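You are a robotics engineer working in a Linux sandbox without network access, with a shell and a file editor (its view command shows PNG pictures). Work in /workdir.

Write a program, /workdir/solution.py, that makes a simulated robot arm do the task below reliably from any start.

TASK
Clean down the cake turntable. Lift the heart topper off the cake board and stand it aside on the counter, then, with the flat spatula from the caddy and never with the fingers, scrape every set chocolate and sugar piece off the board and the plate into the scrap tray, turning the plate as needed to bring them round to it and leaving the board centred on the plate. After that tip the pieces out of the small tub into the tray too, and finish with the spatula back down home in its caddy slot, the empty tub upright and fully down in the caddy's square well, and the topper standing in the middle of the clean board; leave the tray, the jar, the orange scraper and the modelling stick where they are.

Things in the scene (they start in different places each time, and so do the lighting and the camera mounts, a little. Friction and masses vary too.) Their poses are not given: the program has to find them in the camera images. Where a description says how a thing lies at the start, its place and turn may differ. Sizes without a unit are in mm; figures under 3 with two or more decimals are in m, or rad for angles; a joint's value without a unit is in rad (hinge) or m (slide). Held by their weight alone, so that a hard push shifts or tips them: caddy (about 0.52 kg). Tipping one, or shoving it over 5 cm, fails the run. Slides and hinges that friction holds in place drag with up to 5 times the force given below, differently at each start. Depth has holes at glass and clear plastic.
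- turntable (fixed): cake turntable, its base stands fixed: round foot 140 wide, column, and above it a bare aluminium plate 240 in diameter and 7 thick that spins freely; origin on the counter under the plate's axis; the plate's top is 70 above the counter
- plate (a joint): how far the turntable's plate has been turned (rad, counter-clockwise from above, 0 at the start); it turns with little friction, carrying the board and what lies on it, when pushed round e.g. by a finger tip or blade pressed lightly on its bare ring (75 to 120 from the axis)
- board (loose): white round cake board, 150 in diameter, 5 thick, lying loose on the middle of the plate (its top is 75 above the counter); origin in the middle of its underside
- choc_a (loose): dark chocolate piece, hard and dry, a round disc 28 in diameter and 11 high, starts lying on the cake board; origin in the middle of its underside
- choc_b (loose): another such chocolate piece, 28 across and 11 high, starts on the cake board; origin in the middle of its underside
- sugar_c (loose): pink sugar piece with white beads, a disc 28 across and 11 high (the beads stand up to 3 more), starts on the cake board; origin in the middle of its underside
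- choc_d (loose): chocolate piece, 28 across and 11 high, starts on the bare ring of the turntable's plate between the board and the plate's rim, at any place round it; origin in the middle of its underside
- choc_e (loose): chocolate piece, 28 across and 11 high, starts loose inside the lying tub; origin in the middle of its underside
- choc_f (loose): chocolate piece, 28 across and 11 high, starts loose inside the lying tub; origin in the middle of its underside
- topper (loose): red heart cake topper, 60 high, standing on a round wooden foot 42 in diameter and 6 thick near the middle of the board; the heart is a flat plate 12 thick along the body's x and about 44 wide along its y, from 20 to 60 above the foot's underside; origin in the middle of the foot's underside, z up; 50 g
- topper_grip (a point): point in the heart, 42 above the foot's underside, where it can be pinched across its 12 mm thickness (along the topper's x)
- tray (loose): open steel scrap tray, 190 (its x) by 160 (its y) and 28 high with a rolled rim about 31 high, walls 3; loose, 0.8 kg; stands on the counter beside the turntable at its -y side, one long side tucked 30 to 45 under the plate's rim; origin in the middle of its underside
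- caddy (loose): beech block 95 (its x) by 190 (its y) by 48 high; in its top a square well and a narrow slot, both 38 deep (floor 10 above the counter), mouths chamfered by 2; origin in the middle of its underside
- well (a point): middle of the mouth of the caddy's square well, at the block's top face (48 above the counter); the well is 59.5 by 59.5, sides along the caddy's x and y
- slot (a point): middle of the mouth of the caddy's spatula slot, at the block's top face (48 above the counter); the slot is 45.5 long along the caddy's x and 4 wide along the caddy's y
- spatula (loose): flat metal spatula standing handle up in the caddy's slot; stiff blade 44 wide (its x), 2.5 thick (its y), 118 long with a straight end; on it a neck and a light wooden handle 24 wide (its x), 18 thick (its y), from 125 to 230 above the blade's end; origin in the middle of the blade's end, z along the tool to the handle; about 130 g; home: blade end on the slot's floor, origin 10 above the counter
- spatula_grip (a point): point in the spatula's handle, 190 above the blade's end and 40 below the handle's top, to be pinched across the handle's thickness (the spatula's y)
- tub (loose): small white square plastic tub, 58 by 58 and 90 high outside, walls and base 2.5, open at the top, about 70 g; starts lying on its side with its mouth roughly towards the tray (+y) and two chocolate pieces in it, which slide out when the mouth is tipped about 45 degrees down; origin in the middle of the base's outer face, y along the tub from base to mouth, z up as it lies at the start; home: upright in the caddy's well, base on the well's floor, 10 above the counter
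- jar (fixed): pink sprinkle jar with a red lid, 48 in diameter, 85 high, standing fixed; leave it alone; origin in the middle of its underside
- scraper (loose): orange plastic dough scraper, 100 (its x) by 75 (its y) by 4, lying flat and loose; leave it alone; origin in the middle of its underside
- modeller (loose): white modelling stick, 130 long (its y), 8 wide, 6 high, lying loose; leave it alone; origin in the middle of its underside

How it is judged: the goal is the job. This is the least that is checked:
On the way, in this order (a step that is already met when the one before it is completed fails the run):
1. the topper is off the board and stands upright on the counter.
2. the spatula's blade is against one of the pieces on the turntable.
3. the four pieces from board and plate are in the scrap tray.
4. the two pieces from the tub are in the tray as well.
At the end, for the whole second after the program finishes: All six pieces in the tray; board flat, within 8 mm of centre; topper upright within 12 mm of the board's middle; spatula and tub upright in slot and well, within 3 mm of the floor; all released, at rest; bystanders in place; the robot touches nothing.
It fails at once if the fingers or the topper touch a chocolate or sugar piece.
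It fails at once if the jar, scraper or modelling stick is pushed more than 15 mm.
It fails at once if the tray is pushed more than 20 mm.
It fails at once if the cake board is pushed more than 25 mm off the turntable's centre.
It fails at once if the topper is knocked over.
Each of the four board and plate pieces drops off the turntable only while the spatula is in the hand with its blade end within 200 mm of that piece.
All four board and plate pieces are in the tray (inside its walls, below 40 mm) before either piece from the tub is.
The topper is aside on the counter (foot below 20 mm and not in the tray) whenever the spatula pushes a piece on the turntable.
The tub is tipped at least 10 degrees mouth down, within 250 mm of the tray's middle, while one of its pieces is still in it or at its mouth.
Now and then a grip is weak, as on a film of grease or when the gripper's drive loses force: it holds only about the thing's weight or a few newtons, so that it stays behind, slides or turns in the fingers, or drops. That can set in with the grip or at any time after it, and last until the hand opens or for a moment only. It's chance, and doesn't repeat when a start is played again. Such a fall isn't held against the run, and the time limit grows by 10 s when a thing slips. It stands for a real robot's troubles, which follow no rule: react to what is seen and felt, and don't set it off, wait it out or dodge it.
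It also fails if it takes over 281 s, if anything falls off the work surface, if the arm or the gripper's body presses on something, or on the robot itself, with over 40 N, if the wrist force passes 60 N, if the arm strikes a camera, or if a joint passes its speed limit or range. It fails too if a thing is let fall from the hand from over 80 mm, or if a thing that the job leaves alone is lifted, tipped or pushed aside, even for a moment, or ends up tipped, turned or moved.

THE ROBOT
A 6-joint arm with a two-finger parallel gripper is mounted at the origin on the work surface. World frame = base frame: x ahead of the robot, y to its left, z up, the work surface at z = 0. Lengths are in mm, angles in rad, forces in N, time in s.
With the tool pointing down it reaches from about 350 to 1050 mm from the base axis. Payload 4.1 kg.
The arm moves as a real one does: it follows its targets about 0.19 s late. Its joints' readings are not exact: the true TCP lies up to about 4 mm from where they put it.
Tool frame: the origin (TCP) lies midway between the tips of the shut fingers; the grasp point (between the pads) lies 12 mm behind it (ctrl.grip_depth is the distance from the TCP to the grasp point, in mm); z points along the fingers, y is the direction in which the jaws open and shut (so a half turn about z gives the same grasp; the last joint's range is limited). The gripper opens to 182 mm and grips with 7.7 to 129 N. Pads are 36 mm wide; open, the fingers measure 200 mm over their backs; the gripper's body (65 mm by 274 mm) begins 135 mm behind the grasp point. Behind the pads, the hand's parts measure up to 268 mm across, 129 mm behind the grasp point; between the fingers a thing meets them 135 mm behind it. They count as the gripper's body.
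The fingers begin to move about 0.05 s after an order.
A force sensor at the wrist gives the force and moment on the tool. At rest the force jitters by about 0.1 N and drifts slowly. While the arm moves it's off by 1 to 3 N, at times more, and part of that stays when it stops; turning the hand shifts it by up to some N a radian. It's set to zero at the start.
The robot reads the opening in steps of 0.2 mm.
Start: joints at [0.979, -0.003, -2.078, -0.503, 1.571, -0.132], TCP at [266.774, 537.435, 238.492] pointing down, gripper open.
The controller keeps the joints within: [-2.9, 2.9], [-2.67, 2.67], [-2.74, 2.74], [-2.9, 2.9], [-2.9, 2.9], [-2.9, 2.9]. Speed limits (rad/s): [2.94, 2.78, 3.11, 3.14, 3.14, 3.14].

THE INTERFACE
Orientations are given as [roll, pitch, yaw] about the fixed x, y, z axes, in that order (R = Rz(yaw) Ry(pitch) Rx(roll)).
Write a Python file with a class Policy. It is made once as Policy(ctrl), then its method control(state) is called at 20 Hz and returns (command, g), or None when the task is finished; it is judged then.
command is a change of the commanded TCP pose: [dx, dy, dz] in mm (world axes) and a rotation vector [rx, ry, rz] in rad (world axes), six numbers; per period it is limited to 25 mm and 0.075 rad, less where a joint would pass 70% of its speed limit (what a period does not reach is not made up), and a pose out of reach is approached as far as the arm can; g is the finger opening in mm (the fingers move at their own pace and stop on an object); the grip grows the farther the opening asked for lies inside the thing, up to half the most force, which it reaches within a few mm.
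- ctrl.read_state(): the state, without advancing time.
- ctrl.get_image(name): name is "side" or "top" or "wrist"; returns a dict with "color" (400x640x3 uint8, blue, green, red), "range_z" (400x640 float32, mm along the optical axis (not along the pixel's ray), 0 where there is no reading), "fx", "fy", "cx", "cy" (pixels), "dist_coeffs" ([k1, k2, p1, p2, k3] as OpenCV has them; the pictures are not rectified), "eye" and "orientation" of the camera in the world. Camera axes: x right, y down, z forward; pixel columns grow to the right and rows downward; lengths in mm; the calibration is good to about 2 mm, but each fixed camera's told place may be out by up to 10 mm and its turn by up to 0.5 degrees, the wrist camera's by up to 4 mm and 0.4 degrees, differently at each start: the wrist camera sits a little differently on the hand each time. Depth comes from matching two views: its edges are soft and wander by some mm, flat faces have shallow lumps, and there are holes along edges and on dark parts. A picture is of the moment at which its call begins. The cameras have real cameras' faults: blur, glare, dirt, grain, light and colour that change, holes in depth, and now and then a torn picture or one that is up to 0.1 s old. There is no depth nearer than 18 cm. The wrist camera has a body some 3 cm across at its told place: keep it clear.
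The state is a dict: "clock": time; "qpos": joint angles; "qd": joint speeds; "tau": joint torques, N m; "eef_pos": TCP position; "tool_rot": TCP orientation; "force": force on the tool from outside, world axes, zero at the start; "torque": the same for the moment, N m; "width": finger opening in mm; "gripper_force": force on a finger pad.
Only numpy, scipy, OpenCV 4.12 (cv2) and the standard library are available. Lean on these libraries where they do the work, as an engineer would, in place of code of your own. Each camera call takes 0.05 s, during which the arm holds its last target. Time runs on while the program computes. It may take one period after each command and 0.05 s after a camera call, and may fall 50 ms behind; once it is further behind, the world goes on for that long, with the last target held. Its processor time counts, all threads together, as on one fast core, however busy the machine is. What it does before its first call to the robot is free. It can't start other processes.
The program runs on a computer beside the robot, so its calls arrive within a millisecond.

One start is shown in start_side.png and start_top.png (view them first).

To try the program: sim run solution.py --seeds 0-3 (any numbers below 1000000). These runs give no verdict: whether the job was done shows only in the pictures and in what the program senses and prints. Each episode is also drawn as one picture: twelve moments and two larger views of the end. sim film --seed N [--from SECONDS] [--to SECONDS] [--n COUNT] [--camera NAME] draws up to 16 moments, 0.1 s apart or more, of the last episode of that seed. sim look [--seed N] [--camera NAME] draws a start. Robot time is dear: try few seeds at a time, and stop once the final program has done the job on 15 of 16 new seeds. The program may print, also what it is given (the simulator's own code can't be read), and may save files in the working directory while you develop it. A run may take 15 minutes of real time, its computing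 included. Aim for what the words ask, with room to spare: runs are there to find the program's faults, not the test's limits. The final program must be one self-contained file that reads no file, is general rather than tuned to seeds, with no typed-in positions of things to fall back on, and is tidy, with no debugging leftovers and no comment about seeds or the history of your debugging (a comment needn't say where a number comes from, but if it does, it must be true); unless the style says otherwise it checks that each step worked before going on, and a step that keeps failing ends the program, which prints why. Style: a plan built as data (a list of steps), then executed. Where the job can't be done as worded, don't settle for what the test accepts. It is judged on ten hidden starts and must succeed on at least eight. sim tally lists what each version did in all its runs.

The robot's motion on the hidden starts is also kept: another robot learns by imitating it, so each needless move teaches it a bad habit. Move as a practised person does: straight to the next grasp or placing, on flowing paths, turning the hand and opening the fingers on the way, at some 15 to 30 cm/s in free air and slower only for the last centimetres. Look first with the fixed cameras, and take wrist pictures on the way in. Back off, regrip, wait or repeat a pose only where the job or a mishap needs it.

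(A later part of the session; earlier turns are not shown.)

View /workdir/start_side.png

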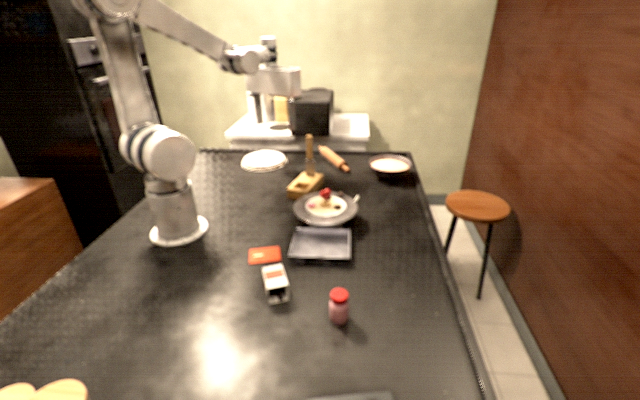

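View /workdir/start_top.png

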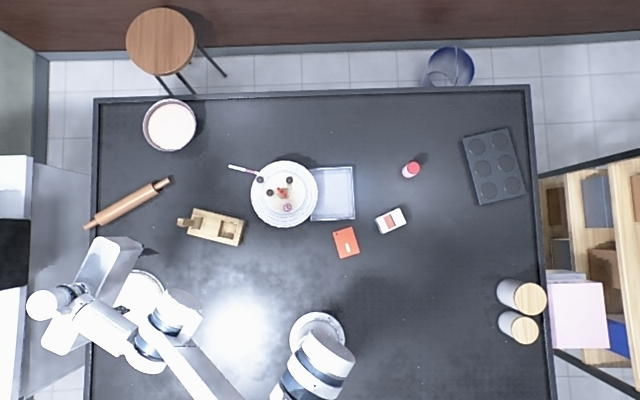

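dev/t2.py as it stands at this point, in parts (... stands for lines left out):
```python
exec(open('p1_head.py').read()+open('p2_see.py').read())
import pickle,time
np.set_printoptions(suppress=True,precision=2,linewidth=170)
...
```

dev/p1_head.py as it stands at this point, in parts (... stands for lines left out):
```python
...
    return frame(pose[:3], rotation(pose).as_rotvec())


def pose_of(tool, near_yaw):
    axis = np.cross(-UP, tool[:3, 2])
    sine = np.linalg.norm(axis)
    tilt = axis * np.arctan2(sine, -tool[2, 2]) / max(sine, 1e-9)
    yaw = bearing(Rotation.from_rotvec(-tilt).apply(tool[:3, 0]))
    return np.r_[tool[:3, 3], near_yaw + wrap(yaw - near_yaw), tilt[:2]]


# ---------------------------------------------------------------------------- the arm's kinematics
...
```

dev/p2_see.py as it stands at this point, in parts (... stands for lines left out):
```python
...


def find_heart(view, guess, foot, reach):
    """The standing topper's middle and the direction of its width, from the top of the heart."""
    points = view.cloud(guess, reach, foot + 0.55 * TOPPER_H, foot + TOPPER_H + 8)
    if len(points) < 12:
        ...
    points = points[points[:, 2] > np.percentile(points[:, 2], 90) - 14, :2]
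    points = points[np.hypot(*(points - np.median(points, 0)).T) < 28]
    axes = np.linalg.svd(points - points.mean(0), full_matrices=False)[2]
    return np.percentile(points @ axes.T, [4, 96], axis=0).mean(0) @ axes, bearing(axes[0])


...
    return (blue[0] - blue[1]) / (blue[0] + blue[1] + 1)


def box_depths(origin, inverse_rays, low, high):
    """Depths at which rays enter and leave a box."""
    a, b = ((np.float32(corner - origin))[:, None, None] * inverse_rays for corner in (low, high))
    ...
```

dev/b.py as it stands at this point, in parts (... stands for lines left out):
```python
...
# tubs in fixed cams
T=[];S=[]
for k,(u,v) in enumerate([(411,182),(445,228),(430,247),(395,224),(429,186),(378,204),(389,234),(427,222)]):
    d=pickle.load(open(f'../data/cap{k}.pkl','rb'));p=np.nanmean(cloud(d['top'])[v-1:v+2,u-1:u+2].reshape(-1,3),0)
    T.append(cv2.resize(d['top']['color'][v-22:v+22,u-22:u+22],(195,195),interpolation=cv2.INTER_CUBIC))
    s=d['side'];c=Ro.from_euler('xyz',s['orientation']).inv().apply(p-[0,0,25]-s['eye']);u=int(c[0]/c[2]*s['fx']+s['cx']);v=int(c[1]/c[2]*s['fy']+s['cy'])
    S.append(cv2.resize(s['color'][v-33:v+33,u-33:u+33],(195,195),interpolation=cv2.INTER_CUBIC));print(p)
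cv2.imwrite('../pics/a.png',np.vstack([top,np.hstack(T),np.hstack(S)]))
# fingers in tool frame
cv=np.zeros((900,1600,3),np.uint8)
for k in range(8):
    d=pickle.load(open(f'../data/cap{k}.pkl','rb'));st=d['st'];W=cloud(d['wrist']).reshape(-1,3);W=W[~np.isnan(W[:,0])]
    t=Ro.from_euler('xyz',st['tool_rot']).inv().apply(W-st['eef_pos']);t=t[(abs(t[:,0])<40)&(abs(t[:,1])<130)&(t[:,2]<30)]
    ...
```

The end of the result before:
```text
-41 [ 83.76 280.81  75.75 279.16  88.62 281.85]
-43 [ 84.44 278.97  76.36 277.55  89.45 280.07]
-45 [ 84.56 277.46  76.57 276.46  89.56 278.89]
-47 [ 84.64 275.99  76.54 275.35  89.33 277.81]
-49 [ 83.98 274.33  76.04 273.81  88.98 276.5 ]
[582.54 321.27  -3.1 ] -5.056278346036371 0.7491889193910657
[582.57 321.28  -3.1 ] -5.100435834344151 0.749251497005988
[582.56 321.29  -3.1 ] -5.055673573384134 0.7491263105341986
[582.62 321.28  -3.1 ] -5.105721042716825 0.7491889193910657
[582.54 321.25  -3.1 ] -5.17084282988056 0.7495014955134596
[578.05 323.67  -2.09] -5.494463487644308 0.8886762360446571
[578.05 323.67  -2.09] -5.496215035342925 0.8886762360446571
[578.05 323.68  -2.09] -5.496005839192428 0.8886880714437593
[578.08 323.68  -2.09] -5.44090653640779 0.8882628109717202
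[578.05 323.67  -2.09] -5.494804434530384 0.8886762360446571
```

```bash
cd /workdir/dev; cat > p3_move.py <<'E'
# ---------------------------------------------------------------------------- paths

PERIOD = 0.05
FAST, NEAR, STROKE = 280.0, 60.0, 90.0      # speeds: free air, last centimetres, scraping
ACCELERATION, TURN_RATE = 700.0, 1.3
METRIC = np.array([1, 1, 1, 170, 170, 170])     # a radian counts as this many mm of path

# A straight move to `pose`; the corner there is rounded over `blend` mm.
Leg = namedtuple("Leg", "pose speed blend", defaults=(FAST, 0.0))


def span(change):
    return np.linalg.norm(change * METRIC, axis=-1)


def trace(start, legs, spacing=2.5):
    """Closely spaced poses along the legs, and the speed allowed at each."""
    corners, kept = [start], []
    for leg in legs:
        if span(leg.pose - corners[-1]) > 0.05:
            corners.append(leg.pose)
            kept.append(leg)
    poses, speeds = [start], [FAST]

    def extend(via, end, speed_from, speed_to):
        begin = poses[-1]
        length = span(via - begin) + span(end - via)
        if length > 0.01:
            u = np.linspace(0, 1, int(length / spacing) + 3)[1:, None]
            poses.extend((1 - u) ** 2 * begin + 2 * u * (1 - u) * via + u ** 2 * end)
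            speeds.extend(speed_from + (speed_to - speed_from) * u[:, 0])

    for i, leg in enumerate(kept):
        back = corners[i] - leg.pose
        ahead = corners[i + 2] - leg.pose if i + 1 < len(kept) else None
        blend = 0 if ahead is None else min(leg.blend, span(leg.pose - poses[-1]), span(ahead) / 2)
        entry = leg.pose + back * blend / span(back)
        extend((poses[-1] + entry) / 2, entry, leg.speed, leg.speed)
        if blend:
            extend(leg.pose, leg.pose + ahead * blend / span(ahead), leg.speed, kept[i + 1].speed)
    return np.array(poses), np.array(speeds)


def schedule(poses, speeds, end_speed=0.0):
    """One pose per period along a traced path, within the limits of speed and acceleration."""
    if len(poses) < 3:
        return poses[-1:]
    change = np.diff(poses, axis=0)
    length = span(change)
    turned = rotation(poses)
    least_time = np.maximum(np.max(np.abs(np.diff(joints(poses), axis=0)) / (0.55 * JOINT_SPEED), 1),
                            (turned[1:] * turned[:-1].inv()).magnitude() / TURN_RATE)
    limit = np.minimum(speeds[1:], length / np.maximum(least_time, 1e-9))
    curvature = span(np.diff(change / length[:, None], axis=0)) / length[1:]
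    speed = np.r_[0, np.minimum(np.minimum(limit[1:], limit[:-1]),
                                np.sqrt(ACCELERATION / np.maximum(curvature, 1e-9))), end_speed]
    for i in range(len(length)):
        speed[i + 1] = min(speed[i + 1], np.sqrt(speed[i] ** 2 + 2 * ACCELERATION * length[i]))
    for i in reversed(range(len(length))):
        speed[i] = min(speed[i], np.sqrt(speed[i + 1] ** 2 + 2 * ACCELERATION * length[i]))
    duration = 2 * length / (speed[1:] + speed[:-1])
    begins = np.r_[0, np.cumsum(duration)]
    times = np.linspace(0, begins[-1], int(np.ceil(begins[-1] / PERIOD)) + 1)[1:]
    i = np.minimum(np.searchsorted(begins, times) - 1, len(length) - 1)
    elapsed = times - begins[i]
    covered = elapsed * (speed[i] + (speed[i + 1] - speed[i]) * elapsed / duration[i] / 2)
    return poses[i] + change[i] * (covered / length[i])[:, None]


# ---------------------------------------------------------------------------- what is where

# Points on the hand, in the tool frame: the gripper's body, the camera and the wrist.
HAND_BODY = np.vstack([lattice([-33, 0, 33], np.linspace(-137, 137, 9), [-140, -195, -250]),
                       lattice([63, 93], [-15, 15], [-228, -258]),
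                       hoop(48, -290, 6), hoop(48, -350, 6)])
NOTHING = np.zeros((0, 3))


def finger_points(opening):
    return lattice([-18, 18], [-opening / 2 - 9, opening / 2 + 9], [0, -45, -90])


class Scene:
    """What the cameras have shown. Places are (x, y), placings (x, y, yaw)."""

    def __init__(self, view):
        self.relief = relief = Relief(view.cloud((400, 0), 1200, -30, 200))
        self.counter = 0.0
        self.axis = find(relief, "turntable", TURNTABLE_SHAPE,
                         placings_near(relief.blobs(45, (30000, 80000)), 24, [0.0]), 12)[:2]
        self.caddy = find(relief, "caddy", CADDY_SHAPE,
                          placings_near(relief.blobs(33, (8000, 32000)), 24, np.arange(0, 2 * np.pi, 0.17)), 11)
        self.tray = find_tray(relief, self.axis)
        self.tub = find_lying_tub(view, relief, relief.blobs(40, (3000, 11000)))
        self.topper = np.r_[find_heart(view, self.axis, BOARD_Z, 50)]
        self.topper_foot = BOARD_Z
        self.board = self.axis.copy()
        self.pieces = []
        self.spatula_home = True
        self._map_the_rest(view)

    def _map_the_rest(self, view):
        """Heights of the things that the job doesn't use, and the room for standing something down."""
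        grid = self.relief.grid
        unseen = np.isnan(grid)
        rest = cv2.medianBlur(np.where(unseen, cv2.dilate(np.nan_to_num(grid), None), grid), 3)
        rest[rest < 12] = 0
        patches, _ = ndimage.label(rest > CADDY_Z + 15)
        spatula = patches[self._disc(self.slot(), 40) & (patches > 0)]
        known = (ndimage.binary_dilation(np.isin(patches, spatula), iterations=3)
                 | self._disc(self.axis, PLATE_R + 12) | self._rectangle(self.caddy, (60, 108))
                 | self._rectangle(self.tub, (57, 41)))
        self.rest = np.where(known, 0, rest)
        # Flat things are lost in the depth's noise, but are lighter than the counter.
        color = np.nan_to_num(view.sample(view.color, self.relief.places(), 0)).astype(np.uint8)
        lighter = cv2.subtract(color, cv2.medianBlur(color, 41)).max(2) > 30
        taken = (known | (rest > 0) | lighter | ndimage.binary_opening(unseen, iterations=2)
                 | self._rectangle(self.tray, TRAY_HALF))
        self.room = cv2.distanceTransform(np.uint8(~taken), cv2.DIST_L2, 5) * Relief.CELL

    def _polygon(self, corners):
        cells = np.rint((corners - self.relief.origin) / Relief.CELL).astype(np.int32)
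        return cv2.fillConvexPoly(np.zeros(Relief.SHAPE, np.uint8), cells[:, ::-1].copy(), 1) > 0

    def _disc(self, middle, radius):
        return self._polygon(middle + hoop(radius, 0)[:, :2])

    def _rectangle(self, placing, half):
        corners = np.array([[1, 1], [1, -1], [-1, -1], [-1, 1]]) * half
        return self._polygon(placing[:2] + corners @ turn2(placing[2]).T)

    def slot(self):
        return self.caddy[:2] + turn2(self.caddy[2]) @ [0, SLOT_Y]

    def well(self):
        return self.caddy[:2] + turn2(self.caddy[2]) @ [0, WELL_Y]

    def obstacles(self):
        """The height of everything that stands on the counter now, widened by 15 mm."""
        grid = self.rest.copy()
        things = [(self._disc(self.axis, PLATE_R), BOARD_Z + (PIECE_H + 3 if self.pieces else 0)),
                  (self._rectangle(self.tray, TRAY_HALF), 31), (self._rectangle(self.caddy, (48, 95)), CADDY_Z)]
        if self.spatula_home:
            things.append((self._disc(self.slot(), 22), FLOOR_Z + SPATULA_LEN))
        if self.topper is not None:
            things.append((self._disc(self.topper[:2], 24), self.topper_foot + TOPPER_H))
        if self.tub is not None:
            things.append((self._rectangle(self.tub, (45, 29)), FLOOR_Z + TUB_LEN))
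        for mask, height in things:
            grid[mask] = np.maximum(grid[mask], height)
        return cv2.dilate(grid, cv2.getStructuringElement(cv2.MORPH_ELLIPSE, (7, 7)))

    def clearance(self, poses, points, obstacles):
        """For each pose, how far the lowest of the hand's points stays above what is under it."""
        poses = np.atleast_2d(poses)
        world = points @ rotation(poses).as_matrix().transpose(0, 2, 1) + poses[:, None, :3]
        return np.min(world[..., 2] - self.counter - self.relief.at(world[..., :2], obstacles), 1)

    def route(self, start, end, points):
        """Legs of the lowest arch from start to end that keeps the points clear of everything."""
        obstacles = self.obstacles()
        needed = min(25, self.clearance([start, end], points, obstacles).min() - 1)
        base = max(start[2], end[2])
        for rise, (first, second) in product((None, 0, 25, 50, 80, 120, 170, 220),
                                             ((0.3, 0.7), (0.1, 0.7), (0.3, 0.9), (0.0, 1.0))):
            legs = []
            for share in () if rise is None else (first, second):
                via = start + (end - start) * share
                via[2] = base + rise
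                legs.append(Leg(via, FAST, 90))
            poses = trace(start, legs + [Leg(end)], spacing=18)[0]
            if reachable(poses[1:]).all() and self.clearance(poses, points, obstacles).min() >= needed:
                return legs
        raise Failed("there is no free path")


# ---------------------------------------------------------------------------- the arm

class Arm:
    """Motions, as generators of commands, and the cameras."""

    def __init__(self, ctrl, state):
        self.ctrl, self.state = ctrl, state
        self.target = self.pose()
        self.opening = state["width"]
        self.held_width = None          # the opening while something is gripped
        self.load = NOTHING             # points on the gripped thing, in the tool frame
        self.way_out = np.zeros(3)      # the straight move with which the next path must begin
        self.camera_offset = np.zeros(3)

    def tool(self):
        return frame(self.state["eef_pos"], Rotation.from_euler("xyz", self.state["tool_rot"]).as_rotvec())

    def pose(self):
        return pose_of(self.tool())

    def send(self, pose):
        change = np.r_[pose[:3] - self.target[:3], (rotation(pose) * rotation(self.target).inv()).as_rotvec()]
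        self.target = pose
        yield change
        if self.held_width is not None and self.state["width"] < self.held_width - 4:
            raise Slipped("the fingers have lost hold")

    def wait(self, seconds):
        for _ in range(round(seconds / PERIOD)):
            yield from self.send(self.target)

    def settle(self, speed=12.0):
        """Let the arm catch up with its target."""
        for _ in range(16):
            before = self.pose()
            yield from self.send(self.target)
            if span(self.pose() - before) < speed * PERIOD:
                return

    def follow(self, legs, end_speed=0.0, opening=None, force_limit=30.0):
        """Move along the legs. A new opening is taken up once the fingers are on their way out."""
        start, force = self.target, self.state["force"].copy()
        clear = np.linalg.norm(self.way_out)
        self.way_out = np.zeros(3)
        for pose in schedule(*trace(start, legs), end_speed):
            if opening is not None and np.linalg.norm(self.state["eef_pos"] - start[:3]) >= clear:
                self.opening = opening
            yield from self.send(pose)
            force += 0.1 * (self.state["force"] - force)
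            if np.linalg.norm(self.state["force"] - force) > force_limit:
                yield from self.halt()
                self.way_out = 30 * UP
                raise Failed("the hand has run into something")
        self.opening = self.opening if opening is None else opening

    def halt(self, ease=0.0):
        """Stop where the arm is now, `ease` mm higher."""
        yield from self.send(np.r_[self.state["eef_pos"] + ease * UP, self.target[3:]])

    def lower(self, z, speed, force):
        """Go straight down to z, or until something pushes back with `force`. Tells if it did."""
        felt = []
        while True:
            felt.append(self.state["force"][2])
            if felt[-1] - np.median(felt[:5]) > force:
                yield from self.halt()
                return True
            if self.target[2] <= z and (self.state["eef_pos"][2] < z + 1 or len(felt) > 200):
                return False
            yield from self.send(shifted(self.target, -UP * min(speed * PERIOD, self.target[2] - z)))

    def _fingers_rest(self):
        yield from self.wait(0.1)
        for _ in range(30):
            before = self.state["width"]
            yield from self.send(self.target)
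            if abs(self.state["width"] - before) < 0.5:
                return

    def grip(self, width, load):
        self.opening = width - 9
        yield from self._fingers_rest()
        if abs(self.state["width"] - width) > 3.5:
            raise Failed(f"the fingers closed to {self.state['width']:.0f} mm instead of {width:.0f}")
        self.held_width, self.load = self.state["width"], load

    def release(self, opening, way_out):
        self.held_width, self.load, self.opening, self.way_out = None, NOTHING, opening, way_out
        yield from self._fingers_rest()

    def look(self, name="wrist", count=1):
        self.state = self.ctrl.read_state()
        tool = self.tool()
        images = [self.ctrl.get_image(name) for _ in range(count)]
        if name != "wrist":
            return View(name, images)
        return View(name, images, tool[:3, 3], tool[:3, :3] @ self.camera_offset)

    def in_hand(self, view):
        """The points near the fingers, in the tool frame."""
        near = view.depth < 420
        return apply(np.linalg.inv(self.tool()) @ view.told, view.rays[near] * view.depth[near, None])

    def calibrate_camera(self):
        """Find how the wrist camera sits on the hand from where it sees the open pads."""
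        self.camera_offset = np.zeros(3)
        points = self.in_hand(self.look())
        points = points[(np.abs(points[:, 2] + 52) < 16) & (np.abs(points[:, 0]) < 30)]
        pads = [points[np.abs(points[:, 1] - side * self.state["width"] / 2) < 12] for side in (1, -1)]
        if min(map(len, pads)) < 50:
            raise Failed("the wrist camera does not see the fingers")
        self.camera_offset[0] = 17.0 - np.mean([np.percentile(pad[:, 0], 95) for pad in pads])
        self.camera_offset[1] = -np.mean([np.median(pad[:, 1]) for pad in pads])


E
cat > p4_job.py <<'E'
# ---------------------------------------------------------------------------- planning the strokes

BLADE_GAP = 2.7         # between the blade's end and the surface that it scrapes
BLADE_CARRY = 102.0     # height of the blade's end between strokes
DROP_HALF = 42.0        # pieces leave the plate no farther than this from the tray's centre line

Stroke = namedtuple("Stroke", "start direction length room")


def plan_stroke(scene, pieces):
    """The best straight push of one piece over the rim into the tray, or None if none can be reached."""
    outward, along = -heading(scene.tray[2] + np.pi / 2), heading(scene.tray[2])
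    centre_line = (scene.tray[:2] - scene.axis) @ along
    best, best_cost = None, np.inf
    for (i, piece), side, offset in product(enumerate(pieces), np.linspace(-DROP_HALF, DROP_HALF, 9), (0, -7, 7)):
        across = centre_line + side
        edge = scene.axis + across * along + np.sqrt(PLATE_R ** 2 - across ** 2) * outward
        direction = (edge - piece) / np.linalg.norm(edge - piece)
        radial = piece - scene.board
        on_ring = np.linalg.norm(radial) > BOARD_R
        if direction @ outward < 0.7 or (on_ring and direction @ radial < 0.75 * np.linalg.norm(radial)):
            continue
        normal = np.array([-direction[1], direction[0]])
        start = piece - (PIECE_R + 7) * direction + offset * normal
        length = (edge - start) @ direction + 2
        room = 12.0
        for other in pieces[:i] + pieces[i + 1:]:
            ahead, aside = (other - start) @ direction, abs((other - start) @ normal)
            room = min(room, np.hypot(max(-ahead, ahead - length - 2 * PIECE_R, 0), max(aside - BLADE_HALF, 0))
                       - PIECE_R - 1)
        cost = -min(room, 8) * 20 + length * 0.3 + abs(side) * 0.2 + abs(offset) * 3 - 60 * (direction @ outward)
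        if cost < best_cost:
            best, best_cost = Stroke(start, direction, length, room), cost
    return best


def plan_turn(scene, angle, hand):
    """Bearing at which to set the blade on the ring for turning the plate by `angle`, and the hand's yaw."""
    options = []
    for where, half_turns in product(np.arange(-np.pi, np.pi, np.pi / 12), (-2, -1, 0, 1)):
        begin, end = (scene.axis + RING_R * heading(where + a) for a in (0, angle))
        yaw = where + np.pi / 2 + half_turns * np.pi
        if all(np.linalg.norm(piece - begin) > BLADE_HALF + PIECE_R + 10 for piece in scene.pieces):
            options.append((where, yaw, down(begin, hand[2], yaw), down(end, hand[2], yaw + angle)))
    fit = reachable([o[2] for o in options]) & reachable([o[3] for o in options])
    if not fit.any():
        raise Failed("there is no place for the blade on the plate's ring")
    then = down(scene.axis - 80 * heading(scene.tray[2] + np.pi / 2), hand[2],
                hand[3] + wrap(scene.tray[2] - hand[3], np.pi))
    return min((o for o, ok in zip(options, fit) if ok), key=lambda o: span(o[2] - hand) + span(then - o[3]))[:2]


# ---------------------------------------------------------------------------- planning with the tub

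POUR_ANGLE = np.radians(58)
# How far the hand leans towards the mouth when it grips, best first. The more it leans, the more it
# must tilt to pour, and the less to stand the tub up.
LEANS = np.radians([25, 30, 20, 15, 10, 0, -10])
TUB_POINTS = lattice([-29, 29], [-29, 29], [0, 45, 90])


def tub_grip(lean, depth):
    """The tool's frame in the tub's: across its sides near the mouth, the camera towards the base."""
    along = np.array([-np.cos(lean), 0, -np.sin(lean)])
    camera = np.array([np.sin(lean), 0, -np.cos(lean)])
    result = frame([4, 0, TUB_GRIP] + depth * along)
    result[:3, :3] = np.c_[camera, np.cross(along, camera), along]
    return result


def tipped_tub(lip, towards, angle):
    """The tub's frame with the lower lip of its mouth at `lip`, tipped mouth down by `angle`."""
    level = lying_tub(np.r_[0, 0, towards], 0)
    level[:3, 3] = lip
    return level @ frame(rotvec=(0, -angle, 0)) @ frame((TUB_SIDE / 2, 0, -TUB_LEN))


def plan_pour(scene, grip, hand, then, angle):
    """Poses that take the tub from level above the tray to tipped by `angle`, or None."""
    obstacles = scene.obstacles()
    points = np.vstack([HAND_BODY, finger_points(TUB_SIDE), apply(np.linalg.inv(grip), TUB_POINTS)])
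    landing = scene.tray[:2] - 28 * heading(scene.tray[2] + np.pi / 2)
    options = []
    for towards in np.arange(-np.pi, np.pi, np.pi / 12):
        lip = np.r_[landing - 18 * heading(towards), scene.counter + 45]
        poses = np.array([pose_of(tipped_tub(lip, towards, a) @ grip) for a in np.linspace(0, angle, 5)])
        lift = np.maximum(14 - scene.clearance(poses, points, obstacles), 0)
        lift[0] += 25
        poses[:, 2] += np.maximum(lift, np.linspace(lift[0], lift[-1], 5))
        if lift[-1] < 45 and reachable(poses).all() and np.ptp(poses[:, 3]) < 1:
            cost = effort(hand, poses[0]) + effort(poses[0], poses[-1]) + effort(poses[0], then) + lift[-1] / 40
            options.append((cost, poses))
    return min(options, key=lambda option: option[0])[1] if options else None


def seated_tub(scene, quarter):
    return frame(np.r_[scene.well(), scene.counter + FLOOR_Z], UP * (scene.caddy[2] + quarter * np.pi / 2))


def plan_seat(scene, grip):
    """From which of the well's sides (in quarter turns) the hand can seat the tub, or None."""
    obstacles = scene.obstacles()
    options = []
    for quarter in range(4):
        pose = pose_of(seated_tub(scene, quarter) @ grip)
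        poses = [pose, shifted(pose, 70 * UP), shifted(pose, -60 * rotation(pose).apply(UP) + 20 * UP)]
        clearance = scene.clearance(poses, HAND_BODY, obstacles).min()
        if clearance > 12 and reachable(poses).all():
            options.append((min(clearance, 50) + 40 * np.sin(joints(pose)[0, 4]), quarter))
    return max(options)[1] if options else None


def plan_tub_grasp(scene, depth, must_pour):
    """(lean, skew) of a grasp that the arm can reach, if possible one that also lets it seat the tub.

    Skew turns the hand off square where the last joint's range ends; closing squares the tub up.
    """
    obstacles = scene.obstacles()
    fallback = None
    for lean in LEANS:
        grip = tub_grip(lean, depth)
        for skew in np.radians([0, 4, -4, 8, -8, 12, -12, 15, -15, 18, -18]):
            pose = tub_grasp_pose(lying_tub(scene.tub, scene.counter), grip, skew)
            poses = [pose, shifted(pose, 60 * UP), shifted(pose, -TUB_STANDOFF * rotation(pose).apply(UP))]
            if reachable(poses).all() and scene.clearance(pose, HAND_BODY, obstacles)[0] > 12:
                if not must_pour or plan_pour(scene, grip, pose, pose, POUR_ANGLE) is not None:
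                    if plan_seat(scene, grip) is not None:
                        return lean, skew
                    fallback = fallback or (lean, skew)
                break
    if fallback is None:
        raise Failed("the tub is out of the arm's reach")
    return fallback


def tub_grasp_pose(tub, grip, skew):
    middle = np.array([0, 0, TUB_GRIP])
    return pose_of(tub @ frame(middle, (skew, 0, 0)) @ frame(-middle) @ grip)


# ---------------------------------------------------------------------------- the steps

RING_R = 98.0
TUB_STANDOFF = 85.0
TOPPER_OPENING, SPATULA_OPENING = 40.0, 50.0


class Job:
    def __init__(self, arm):
        self.arm, self.scene = arm, None
        self.depth = arm.ctrl.grip_depth
        self.scraped = 0
        self.poured = False

    # ------------------------------------------------------------------------ shared

    def travel(self, goal, way_in=(0, 0, 0), opening=None, speed_in=NEAR, end_speed=0.0):
        """Go to `goal` on a free, rounded path that ends with the straight move `way_in`."""
        arm = self.arm
        out, gate = shifted(arm.target, arm.way_out), shifted(goal, -np.asarray(way_in, float))
        width = arm.opening if arm.held_width is None else arm.held_width
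        points = np.vstack([HAND_BODY, finger_points(width), finger_points(opening or width), arm.load])
        legs = [Leg(out, 150, min(0.3 * np.linalg.norm(arm.way_out), 25))] + self.scene.route(out, gate, points)
        legs += [Leg(gate, FAST, 0.6 * np.linalg.norm(way_in)), Leg(goal, speed_in)]
        yield from arm.follow(legs, end_speed, opening)

    def steady_view(self, count=1):
        yield from self.arm.settle()
        view = self.arm.look(count=count)
        self.scene.counter = view.counter
        return view

    def handy_yaw(self, xy, yaw, *others):
        """Of the two equal grasps, the one with the least turning from the hand's yaw and the others."""
        yaws = [y for y in yaw + np.pi * np.arange(-3, 4) if reachable(down(xy, 250, y))[0]]
        if not yaws:
            raise Failed("it is out of the arm's reach")
        return min(yaws, key=lambda y: sum(abs(y - other) for other in (self.arm.target[3], *others)))

    def measure_turntable(self, view):
        scene = self.scene
        axis = find_disc(view, scene.axis, PLATE_R, PLATE_Z, 45)
        plate = surface_height(view, axis, (85, 112), PLATE_Z)
        board = find_disc(view, axis + scene.board - scene.axis, BOARD_R, plate + 5, 5)
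        return axis, board, plate

    def measure_caddy(self, view):
        scene = self.scene
        guess = find(Relief(view.cloud(scene.caddy[:2], 170, -20, 70)), "caddy", CADDY_SHAPE,
                     placings_near([scene.caddy[:2]], 16, scene.caddy[2] + np.array([-0.1, 0, 0.1])), 14)
        self.fit_caddy(view, guess)

    def fit_caddy(self, view, guess):
        caddy, agreement = fit_shell(view, CADDY, frame(np.r_[guess[:2], view.counter], guess[2] * UP), (0, 1, 5))
        if agreement < 0.35:
            raise Failed("the caddy is not clearly seen")
        self.scene.caddy = np.r_[caddy[:2, 3], bearing(caddy[:2, 0])]

    # ------------------------------------------------------------------------ looking round

    def survey(self):
        self.scene = Scene(self.arm.look("top", 4))
        self.arm.calibrate_camera()
        self.spatula_yaw = self.handy_yaw(self.scene.slot(), self.scene.caddy[2], *[bearing(self.scene.axis)] * 2)
        yield from self.arm.wait(PERIOD)

    # ------------------------------------------------------------------------ the topper

    def take_topper(self):
        arm, scene = self.arm, self.scene
        yaw = self.handy_yaw(scene.topper[:2], scene.topper[2], self.spatula_yaw)
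        above = down(scene.topper[:2], scene.counter + scene.topper_foot + TOPPER_H + 30, yaw)
        yield from self.travel(above, opening=TOPPER_OPENING)
        view = yield from self.steady_view()
        if scene.topper_foot and not scene.pieces:
            self.align_scene(view)
        middle, width = find_heart(view, scene.topper[:2], scene.topper_foot, 45)
        scene.topper = np.r_[middle, width]
        grasp = down(middle, view.counter + scene.topper_foot + TOPPER_GRIP - self.depth,
                     yaw + wrap(width - yaw, np.pi))
        yield from arm.follow([Leg(shifted(grasp, 40 * UP), 120, 12), Leg(grasp, 80)])
        yield from arm.settle(25)
        arm.way_out = 45 * UP
        yield from arm.grip(HEART_THICK, hoop(22, TOPPER_GRIP - self.depth, 8))
        scene.topper = None

    def align_scene(self, view):
        """Carry the close view of the turntable over to what only the top camera has seen."""
        scene = self.scene
        axis, scene.board, _ = self.measure_turntable(view)
        for placing in (scene.tray, scene.caddy, scene.tub, scene.topper):
            placing[:2] += axis - scene.axis
        scene.relief.origin += axis - scene.axis
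        scene.axis = axis
        scene.pieces = [axis]

    def free_spot(self, pose_at, points, radius, near):
        """The pose for standing something down on clear counter, with the least detour via `near`."""
        scene = self.scene
        places = scene.relief.places()[::2, ::2].reshape(-1, 2)
        room = scene.room[::2, ::2].ravel()
        places, room = places[room > radius + 30], room[room > radius + 30]
        detour = sum(np.linalg.norm(places - place, axis=1) for place in near) - 2 * np.minimum(room, radius + 50)
        # The far side of the well is kept free for the hand that brings the tub.
        far_side = heading(scene.caddy[2]) * np.sign(heading(scene.caddy[2]) @ scene.caddy[:2])
        detour[np.linalg.norm(places - scene.well() - 200 * far_side, axis=1) < 170] += 1000
        poses = np.array([pose_at(place) for place in places[np.argsort(detour)[:1500]]])
        poses = poses[reachable(poses) & reachable(poses + np.r_[-15, 0, 70, 0, 0, 0])][:300]
        fits = scene.clearance(poses, points, scene.obstacles()) > 12 if len(poses) else []
        if not np.any(fits):
            raise Failed("there is no free spot on the counter")
        return poses[np.argmax(fits)]

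    def stand_topper(self, pose, foot):
        """Lower the topper onto the surface `foot` high, let go, and see that it stands."""
        arm, scene = self.arm, self.scene
        if not (yield from arm.lower(pose[2] - 8, 14, 3.0)):
            raise Failed("the topper does not meet the surface")
        yield from arm.release(TOPPER_OPENING, 55 * UP)
        scene.topper, scene.topper_foot = np.r_[pose[:2], pose[3]], foot
        scene.topper = np.r_[find_heart(arm.look(), pose[:2], foot, 30)]

    def stand_topper_aside(self):
        scene = self.scene
        z = scene.counter + TOPPER_GRIP - self.depth
        wide_hand = np.vstack([HAND_BODY, HAND_BODY * [1.8, 1.15, 1]])
        pose = self.free_spot(lambda xy: down(xy, z, self.spatula_yaw), wide_hand, 21, (scene.axis, scene.slot()))
        yield from self.travel(shifted(pose, 8 * UP), -35 * UP, speed_in=80, end_speed=14)
        yield from self.stand_topper(pose, 0.0)

    def stand_topper_on_board(self):
        arm, scene = self.arm, self.scene
        grip_height = BOARD_Z + TOPPER_GRIP - self.depth
        yield from self.travel(down(scene.board, scene.counter + grip_height + 35, arm.target[3]))
        view = yield from self.steady_view()
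        scene.axis, scene.board, _ = self.measure_turntable(view)
        pose = down(scene.board, view.counter + grip_height, arm.target[3])
        yield from arm.follow([Leg(shifted(pose, 8 * UP), NEAR)], end_speed=14)
        yield from self.stand_topper(pose, BOARD_Z)

    # ------------------------------------------------------------------------ the spatula

    def take_spatula(self):
        arm, scene = self.arm, self.scene
        top = FLOOR_Z + SPATULA_LEN
        yield from self.travel(down(scene.slot(), scene.counter + top + 32, self.spatula_yaw),
                               opening=SPATULA_OPENING)
        view = yield from self.steady_view(2)
        self.measure_caddy(view)
        handle = view.cloud(scene.slot(), 32, top - 6, top + 8)
        if len(handle) < 30:
            raise Failed("the spatula is not standing in its slot")
        # The handle may lean; closing on it stands it up across the slot, but not along it.
        along = heading(scene.caddy[2])
        lean = np.mean(np.percentile((handle[:, :2] - scene.slot()) @ along, [5, 95]))
        self.spatula_yaw += wrap(scene.caddy[2] - self.spatula_yaw, np.pi)
        self.blade_reach = SPATULA_GRIP - self.depth
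        self.spatula_grasp = down(scene.slot() + 0.8 * lean * along, view.counter + FLOOR_Z + self.blade_reach,
                                  self.spatula_yaw)
        yield from arm.follow([Leg(shifted(self.spatula_grasp, 62 * UP), 120, 10), Leg(self.spatula_grasp, 100)])
        yield from arm.settle()
        arm.way_out = 70 * UP
        yield from arm.grip(HANDLE_THICK, lattice([-BLADE_HALF, 0, BLADE_HALF], [0], [self.blade_reach]))
        scene.spatula_home = False

    def blade(self, xy, height, yaw):
        """The hand's pose that puts the blade's end at this place and height."""
        return down(xy, self.scene.counter + height + self.blade_reach, yaw)

    def look_at_pieces(self):
        scene = self.scene
        view = yield from self.steady_view()
        scene.axis, scene.board, self.plate_height = self.measure_turntable(view)
        scene.pieces = find_pieces(view, scene.axis, scene.board)
        return view

    def bring_spatula(self):
        scene = self.scene
        side = scene.axis + 150 * heading(scene.tray[2] + np.pi / 2)
        yield from self.travel(self.blade(side, BLADE_CARRY + 15, self.spatula_yaw))
        view = yield from self.look_at_pieces()
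        scene.tray = find_tray(Relief(view.cloud(scene.axis, 300, -20, 45)), scene.axis)

    def hop(self, pose):
        """Legs that lift the blade over the pieces and bring it down at `pose`."""
        carry = self.scene.counter + BLADE_CARRY + self.blade_reach
        lifted, above = self.arm.target.copy(), pose.copy()
        lifted[2], above[2] = max(lifted[2], carry + 6), carry + 6
        return [Leg(lifted, 150, 15), Leg(above, FAST, 12), Leg(pose, NEAR)]

    def turn_plate(self):
        """Bring a piece that lies on the ring round to the tray, the blade pressed lightly on the ring."""
        arm, scene = self.arm, self.scene
        ring = [p for p in scene.pieces if np.linalg.norm(p - scene.board) > BOARD_R]
        if not ring or any(plan_stroke(scene, [piece]) for piece in ring):
            return
        angle = min((wrap(bearing(scene.tray[:2] - scene.axis) - bearing(p - scene.axis)) for p in ring), key=abs)
        where, yaw = plan_turn(scene, angle, arm.target)

        def on_ring(turned, height):
            return self.blade(scene.axis + RING_R * heading(where + turned), height, yaw + turned)

        yield from arm.follow(self.hop(on_ring(0, self.plate_height + 7)), end_speed=12)
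        free = arm.state["force"][2]
        if not (yield from arm.lower(on_ring(0, self.plate_height - 12)[2], 12, 3.0)):
            raise Slipped("the blade does not meet the plate")
        z = arm.target[2]
        print("touch", z - on_ring(0, self.plate_height)[2], free)
        arc = np.array([on_ring(a, 0) for a in np.linspace(0, angle, 80)])
        for pose in [*schedule(arc, np.full(len(arc), 170.0)), *[arc[-1]] * 6]:
            z += np.clip(0.012 * (arm.state["force"][2] - 6.0), -0.1, 0.4)
            yield from arm.send(np.r_[pose[:2], z, pose[3:]])
        yield from arm.follow([Leg(shifted(arm.target, 8 * UP), NEAR)])
        yield from self.look_at_pieces()

    def push(self, start, direction, length):
        """One stroke of the blade, just above the board and then just above the plate."""
        arm, scene = self.arm, self.scene
        yaw = self.handy_yaw(start, bearing(direction) + np.pi / 2, self.spatula_yaw)
        normal = np.array([-direction[1], direction[0]])
        aside = max(abs((start - scene.board) @ normal) - BLADE_HALF, 0)
        off_board = (scene.board - start) @ direction + np.sqrt(max((BOARD_R + 3) ** 2 - aside ** 2, 0))

        def at(distance):
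            step = np.interp(distance, [off_board, off_board + 7], [BOARD_Z - PLATE_Z, 0]) if off_board > 0 else 0
            return self.blade(start + distance * direction, self.plate_height + step + BLADE_GAP, yaw)

        marks = [(off_board - 6, STROKE), (off_board, 45), (off_board + 7, 45), (length, NEAR)]
        legs = [Leg(at(distance), speed, 2) for distance, speed in marks if 0 < distance <= length]
        yield from arm.follow(self.hop(at(0)) + legs, force_limit=12)

    def scrape(self):
        scene = self.scene
        for _ in range(10):
            if not scene.pieces:
                return
            stroke = plan_stroke(scene, scene.pieces)
            if stroke is None:
                raise Failed("a piece lies away from the tray")
            before = len(scene.pieces)
            print("pieces", np.round(np.array(scene.pieces) - scene.axis).tolist(), stroke.room, scene.board - scene.axis)
            yield from self.push(stroke.start, stroke.direction, stroke.length)
            yield from self.look_at_pieces()
            self.scraped += before - len(scene.pieces)
        raise Failed("the pieces do not come off")

    def insert(self, seated, offsets):
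        """Lower the held thing into the caddy until it stands on the floor; the hand is then near `seated`."""
        arm = self.arm
        depth = CADDY_Z - FLOOR_Z
        for offset in offsets:
            goal = shifted(seated, np.r_[offset, 0])
            yield from arm.follow([Leg(shifted(goal, (depth + 6) * UP), NEAR)], end_speed=18)
            blocked = ((yield from arm.lower(goal[2] + depth - 8, 18, 10))
                       or (yield from arm.lower(goal[2] + 6, 45, 12)))
            if not blocked and (yield from arm.lower(goal[2] - 8, 12, 5)):
                print("seated", arm.state["eef_pos"] - goal[:3])
                return
            print("blocked", arm.state["eef_pos"] - goal[:3])
            yield from arm.follow([Leg(np.r_[arm.target[:2], goal[2] + depth + 6, goal[3:]], NEAR)])
        raise Failed("it does not go into the caddy")

    def return_spatula(self):
        arm, scene = self.arm, self.scene
        arm.way_out = 35 * UP
        yield from self.travel(shifted(self.spatula_grasp, 52 * UP), -25 * UP, end_speed=20)
        search = [(0, 0), (0, 3), (0, -3), (4, 0), (-4, 0)]
        yield from self.insert(self.spatula_grasp, search @ turn2(scene.caddy[2]).T)
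        yield from arm.release(SPATULA_OPENING, 85 * UP)
        scene.spatula_home = True
        view = arm.look()
        self.check_spatula(view)

    def check_spatula(self, view):
        top = FLOOR_Z + SPATULA_LEN
        handle = view.cloud(self.scene.slot(), 25, top - 15, top + 50)
        print("handle top", len(handle), np.percentile(handle[:, 2], 80) if len(handle) else None)

    # ------------------------------------------------------------------------ the tub

    def take_tub(self):
        arm, scene = self.arm, self.scene
        lean, skew = plan_tub_grasp(scene, self.depth, not self.poured)
        grip = tub_grip(lean, self.depth)
        opening = TUB_SIDE + 16 + 70 * abs(skew)
        grasp = tub_grasp_pose(lying_tub(scene.tub, scene.counter), grip, skew)
        back = -rotation(grasp).apply(UP)
        yield from self.travel(shifted(grasp, TUB_STANDOFF * back), -30 * back, opening, speed_in=150)
        view = yield from self.steady_view()
        placing = find(Relief(view.cloud(scene.tub[:2], 120, -20, 75)), "tub", LYING_TUB_SHAPE,
                       placings_near([scene.tub[:2]], 24, scene.tub[2] + np.array([-0.2, 0, 0.2])), 12)
        tub, agreement = fit_shell(view, TUB, lying_tub(placing, view.counter), (1, 2, 3))
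        scene.tub = np.r_[apply(tub, (0, 0, TUB_LEN / 2))[:2], bearing(tub[:2, 2])]
        print("tub", np.degrees([lean, skew, scene.tub[2]]), scene.tub, agreement, label_contrast(view, scene.tub))
        if label_contrast(view, scene.tub) < -0.04:
            scene.tub[2] += np.pi
            raise Failed("the tub's mouth is at its other end")
        grasp = tub_grasp_pose(tub, grip, skew)
        if agreement < 0.5 or abs(grasp[3] - arm.target[3]) > 1 or np.abs(joints(grasp)).max() > 2.89:
            raise Failed("the tub does not lie as it seemed")
        yield from arm.follow([Leg(shifted(grasp, 58 * back), 120, 12), Leg(grasp, 90)], force_limit=15)
        yield from arm.settle(25)
        arm.way_out = 60 * UP
        self.grip = grip
        yield from arm.grip(TUB_SIDE, apply(np.linalg.inv(grip), TUB_POINTS))
        scene.tub = None

    def tip_tub(self):
        arm, scene = self.arm, self.scene
        if self.poured:
            return
        quarter = plan_seat(scene, self.grip)
        then = arm.target if quarter is None else pose_of(seated_tub(scene, quarter) @ self.grip)
        poses = plan_pour(scene, self.grip, arm.target, then, POUR_ANGLE)
        if poses is None:
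            raise Failed("the arm cannot tip the tub over the tray")
        print("pour", poses[-1], joints(poses[-1]), quarter)
        out = shifted(arm.target, arm.way_out)
        points = np.vstack([HAND_BODY, finger_points(TUB_SIDE), arm.load])
        yield from arm.follow([Leg(out, 150, 20), *scene.route(out, poses[0], points), Leg(poses[0], FAST, 30),
                               *[Leg(pose, 130, 20) for pose in poses[1:]]])
        yield from arm.wait(0.8)
        self.poured = True
        yield from arm.follow([Leg(shifted(pose, 15 * UP), FAST, 30) for pose in poses[-2:1:-1]])

    def seat_tub(self):
        arm, scene = self.arm, self.scene
        quarter = plan_seat(scene, self.grip)
        if quarter is None:
            yield from self.lay_tub_down()
            raise Failed("the tub needs another grip")
        above = (CADDY_Z - FLOOR_Z + 22) * UP
        yield from self.travel(shifted(pose_of(seated_tub(scene, quarter) @ self.grip), above), -25 * UP,
                               speed_in=120)
        view = yield from self.steady_view(2)
        old = scene.caddy.copy()
        self.fit_caddy(view, scene.caddy)
        tub, agreement = fit_shell(view, TUB, arm.tool() @ np.linalg.inv(self.grip), (0, 1, 2, 4))
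        print("seat", scene.caddy - old, agreement, (np.linalg.inv(arm.tool() @ np.linalg.inv(self.grip)) @ tub).round(3))
        if agreement < 0.5:
            raise Slipped("the tub is not where it was gripped")
        self.grip = np.linalg.inv(tub) @ arm.tool()
        seated = pose_of(seated_tub(scene, quarter) @ self.grip)
        yield from arm.follow([Leg(shifted(seated, 48 * UP), NEAR)])
        search = [(0, 0), (3, 0), (-3, 0), (0, 3), (0, -3)]
        yield from self.insert(seated, search @ turn2(scene.caddy[2]).T)
        yield from arm.release(TUB_SIDE + 16, -55 * rotation(seated).apply(UP) + 30 * UP)
        scene.tub = np.r_[scene.well(), scene.caddy[2]]
        tub, agreement = fit_shell(arm.look(), TUB, seated_tub(scene, quarter), (0, 1, 2, 4))
        print("tub home", agreement, (np.linalg.inv(seated_tub(scene, quarter)) @ tub).round(3))

    def lay_tub_down(self):
        raise Failed("todo")
        yield

    # ------------------------------------------------------------------------ finishing

    def withdraw(self):
        arm, scene = self.arm, self.scene
        yield from arm.follow([Leg(shifted(arm.target, 90 * UP), 200)])
        view = yield from self.steady_view()
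        axis, board, _ = self.measure_turntable(view)
        topper, _ = find_heart(view, board, BOARD_Z, 45)
        print("final", board - axis, topper - board)


# ---------------------------------------------------------------------------- the plan

# If a step fails, the plan goes on from the step named `redo` (by default from the same one).
Step = namedtuple("Step", "name action redo", defaults=(None,))
TRIES = 3

PLAN = [
    Step("look round", Job.survey),
    Step("lift the topper", Job.take_topper),
    Step("stand the topper aside", Job.stand_topper_aside),
    Step("take the spatula", Job.take_spatula),
    Step("bring the spatula to the plate", Job.bring_spatula),
    Step("turn the plate", Job.turn_plate),
    Step("scrape the pieces into the tray", Job.scrape, "turn the plate"),
    Step("put the spatula home", Job.return_spatula),
    Step("take the tub", Job.take_tub),
    Step("tip the tub into the tray", Job.tip_tub),
    Step("seat the tub in the well", Job.seat_tub),
    Step("fetch the topper", Job.take_topper),
    Step("stand the topper on the board", Job.stand_topper_on_board),
    Step("withdraw and check", Job.withdraw),
]


class Policy:
    def __init__(self, ctrl):
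        self.ctrl, self.arm, self.commands = ctrl, None, None

    def execute(self, plan):
        job = Job(self.arm)
        names = [step.name for step in plan]
        failures = dict.fromkeys(names, 0)
        index = 0
        while index < len(plan):
            step = plan[index]
            print(f"{self.arm.state['clock']:.1f} s: {step.name}")
            try:
                yield from step.action(job)
                index += 1
            except Failed as reason:
                failures[step.name] += 1
                print(f"{self.arm.state['clock']:.1f} s: could not {step.name}: {reason}")
                if failures[step.name] >= TRIES or isinstance(reason, Slipped):
                    print("Giving up.")
                    return
                index = names.index(step.redo or step.name)

    def control(self, state):
        if self.arm is None:
            self.arm = Arm(self.ctrl, state)
            self.commands = self.execute(PLAN)
        self.arm.state = state
        command = next(self.commands, None)
        return None if command is None else (command, self.arm.opening)
E
python3 - <<'E'
s=open('p1_head.py').read()
s=s.replace('''def pose_of(tool, near_yaw):
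''','''def pose_of(tool):
    """The pose for a tool frame, with the last joint wound by no more than half a turn."""
''').replace('''    return np.r_[tool[:3, 3], near_yaw + wrap(yaw - near_yaw), tilt[:2]]
''','''    pose = np.r_[tool[:3, 3], yaw, tilt[:2]]
    pose[3] += 2 * np.pi * np.round(joints(pose)[0, 5] / (2 * np.pi))
    return pose
''')
open('p1_head.py','w').write(s)
s=open('p2_see.py').read()
s=s.replace('''def box_depths(''','''def find_lying_tub(view, relief, middles):
    """The lying tub as (x, y, bearing of its mouth)."""
    placing = find(relief, "tub", LYING_TUB_SHAPE, placings_near(middles, 24, np.arange(0, np.pi, 0.2)), 11)
    return placing + [0, 0, np.pi * (label_contrast(view, placing) < 0)]


def box_depths(''')
open('p2_see.py','w').write(s)
E
cat > tail.py <<'E'


# ---- development logging
import pickle as _pk, os as _os, time as _tm, traceback as _tb
np.set_printoptions(suppress=True, precision=2, linewidth=170)
_P = Policy
class _Ctrl:
    def __init__(s, c): s.c = c; s.grip_depth = c.grip_depth; s.ims = []; s.st = None
    def read_state(s): s.st = s.c.read_state(); return s.st
    def get_image(s, n):
        im = s.c.get_image(n); s.ims.append((n, s.st, im)); return im
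class Policy(_P):
    def __init__(s, c):
        super().__init__(_Ctrl(c)); s.log = []; s.id = '%d_%d' % (_tm.time() % 1e6, _os.getpid())
    def control(s, st):
        t = _tm.process_time()
        try: r = super().control(st)
        except Exception: print(_tb.format_exc()); r = None
        s.log.append((st, s.arm.target.copy(), s.arm.opening, _tm.process_time() - t, s.arm.held_width))
        if r is None:
            s.ctrl.get_image('top'); s.ctrl.get_image('side')
            _pk.dump((s.log, s.ctrl.ims, s.arm.camera_offset), open('/workdir/data/run_%s.pkl' % s.id, 'wb')); print('LOG', s.id)
        return r
E
cat > mk.sh <<'E'
cd /workdir/dev; cat p1_head.py p2_see.py p3_move.py p4_job.py > ../solution.py; cat ../solution.py tail.py > devsol.py
E
sh mk.sh
cat > t3.py <<'E'
import sys;sys.path.insert(0,'..')
from solution import *
import pickle,time
np.set_printoptions(suppress=True,precision=2,linewidth=170)
rows=[]
for k in range(8):
    d=pickle.load(open(f'../data/cap{k}.pkl','rb'));t=time.time()
    s=Scene(View('top',[d['top']]));t1=time.time()
    rows.append(np.hstack([np.clip(s.obstacles()*2,0,255),np.clip(s.room*3,0,255)]).astype(np.uint8)[::-1,::-1])
    s.topper=None
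    try:
        lean,skew=plan_tub_grasp(s,11.5,True);t2=time.time();g=tub_grip(lean,11.5);p=tub_grasp_pose(lying_tub(s.tub,0),g,skew);s.tub=None
        q=plan_seat(s,g);P=plan_pour(s,g,p,p if q is None else pose_of(seated_tub(s,q)@g),POUR_ANGLE)
        print(k,np.degrees([lean,skew]),q,P[-1],joints(P[-1]),t1-t,t2-t1)
    except Failed as e:print(k,e)
cv2.imwrite('../pics/a.png',np.hstack([np.vstack(rows[:4]),np.vstack(rows[4:])]))
E
sed -i 's/self.topper = np.r_\[find_heart(view, self.axis, BOARD_Z, 50)\]/self.topper = find_heart(view, self.axis, BOARD_Z, 50)/' p3_move.py
python3 - <<'E'
s=open('p2_see.py').read()
s=s.replace("    return np.percentile(points @ axes.T, [4, 96], axis=0).mean(0) @ axes, bearing(axes[0])","    return np.r_[np.percentile(points @ axes.T, [4, 96], axis=0).mean(0) @ axes, bearing(axes[0])]").replace("The standing topper's middle and the direction of its width, from the top of the heart.","The standing topper as (x, y, bearing of its width), from the top of the heart.")
open('p2_see.py','w').write(s)
s=open('p4_job.py').read()
s=s.replace("""        middle, width = find_heart(view, scene.topper[:2], scene.topper_foot, 45)
        scene.topper = np.r_[middle, width]
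        grasp = down(middle, view.counter + scene.topper_foot + TOPPER_GRIP - self.depth,
                     yaw + wrap(width - yaw, np.pi))""","""        scene.topper = find_heart(view, scene.topper[:2], scene.topper_foot, 45)
        grasp = down(scene.topper, view.counter + scene.topper_foot + TOPPER_GRIP - self.depth,
                     yaw + wrap(scene.topper[2] - yaw, np.pi))""").replace("np.r_[find_heart(arm.look(), pose[:2], foot, 30)]","find_heart(arm.look(), pose[:2], foot, 30)").replace("topper, _ = find_heart(view, board, BOARD_Z, 45)","topper = find_heart(view, board, BOARD_Z, 45)[:2]")
open('p4_job.py','w').write(s)
E
sh mk.sh; OPENBLAS_NUM_THREADS=1 python3 t3.py
```

View /workdir/pics/a.png

```text
0 [20.  0.] None [ 605.89 -209.09   92.17   -2.09   -1.18    0.68] [[-0.03  0.82 -1.4   0.5   0.54  2.78]] 2.16715669631958 0.889218807220459
1 [25.  0.] 0 [ 542.48 -155.75  104.69   -1.83   -1.4     0.37] [[ 0.11  0.66 -1.74  0.42  0.39  2.84]] 0.6135520935058594 0.1698744297027588
2 [20.  0.] 0 [625.52 -32.23  78.49   1.31   1.31  -0.35] [[-0.67  0.63 -1.85  0.18  2.69 -2.69]] 0.5933108329772949 0.5415489673614502
3 [20.  0.] 0 [ 658.17 -175.46   92.17   -1.83   -1.31    0.35] [[ 0.06  0.76 -1.57  0.22  0.38  2.58]] 0.12062597274780273 0.25950074195861816
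4 [20.  0.] 0 [ 589.92 -265.95   92.17   -2.09   -1.18    0.68] [[-0.1   0.77 -1.51  0.38  0.47  2.71]] 0.17761492729187012 0.3430454730987549
5 [20.  0.] 0 [ 663.5  -255.56   92.17   -2.09   -1.18    0.68] [[-0.08  0.91 -1.22  0.54  0.49  2.73]] 0.1913142204284668 0.23343205451965332
6 [10. 12.] None [ 616.6  -201.86   75.14    0.79    0.84   -0.84] [[-0.92  0.62 -2.28 -1.    2.74 -1.92]] 0.12630653381347656 0.32468342781066895
7 [20.  0.] 0 [ 554.39 -223.     77.06    1.05    1.18   -0.68] [[-1.01  0.63 -1.82  0.27  2.61 -2.77]] 0.13993048667907715 0.3371000289916992
```

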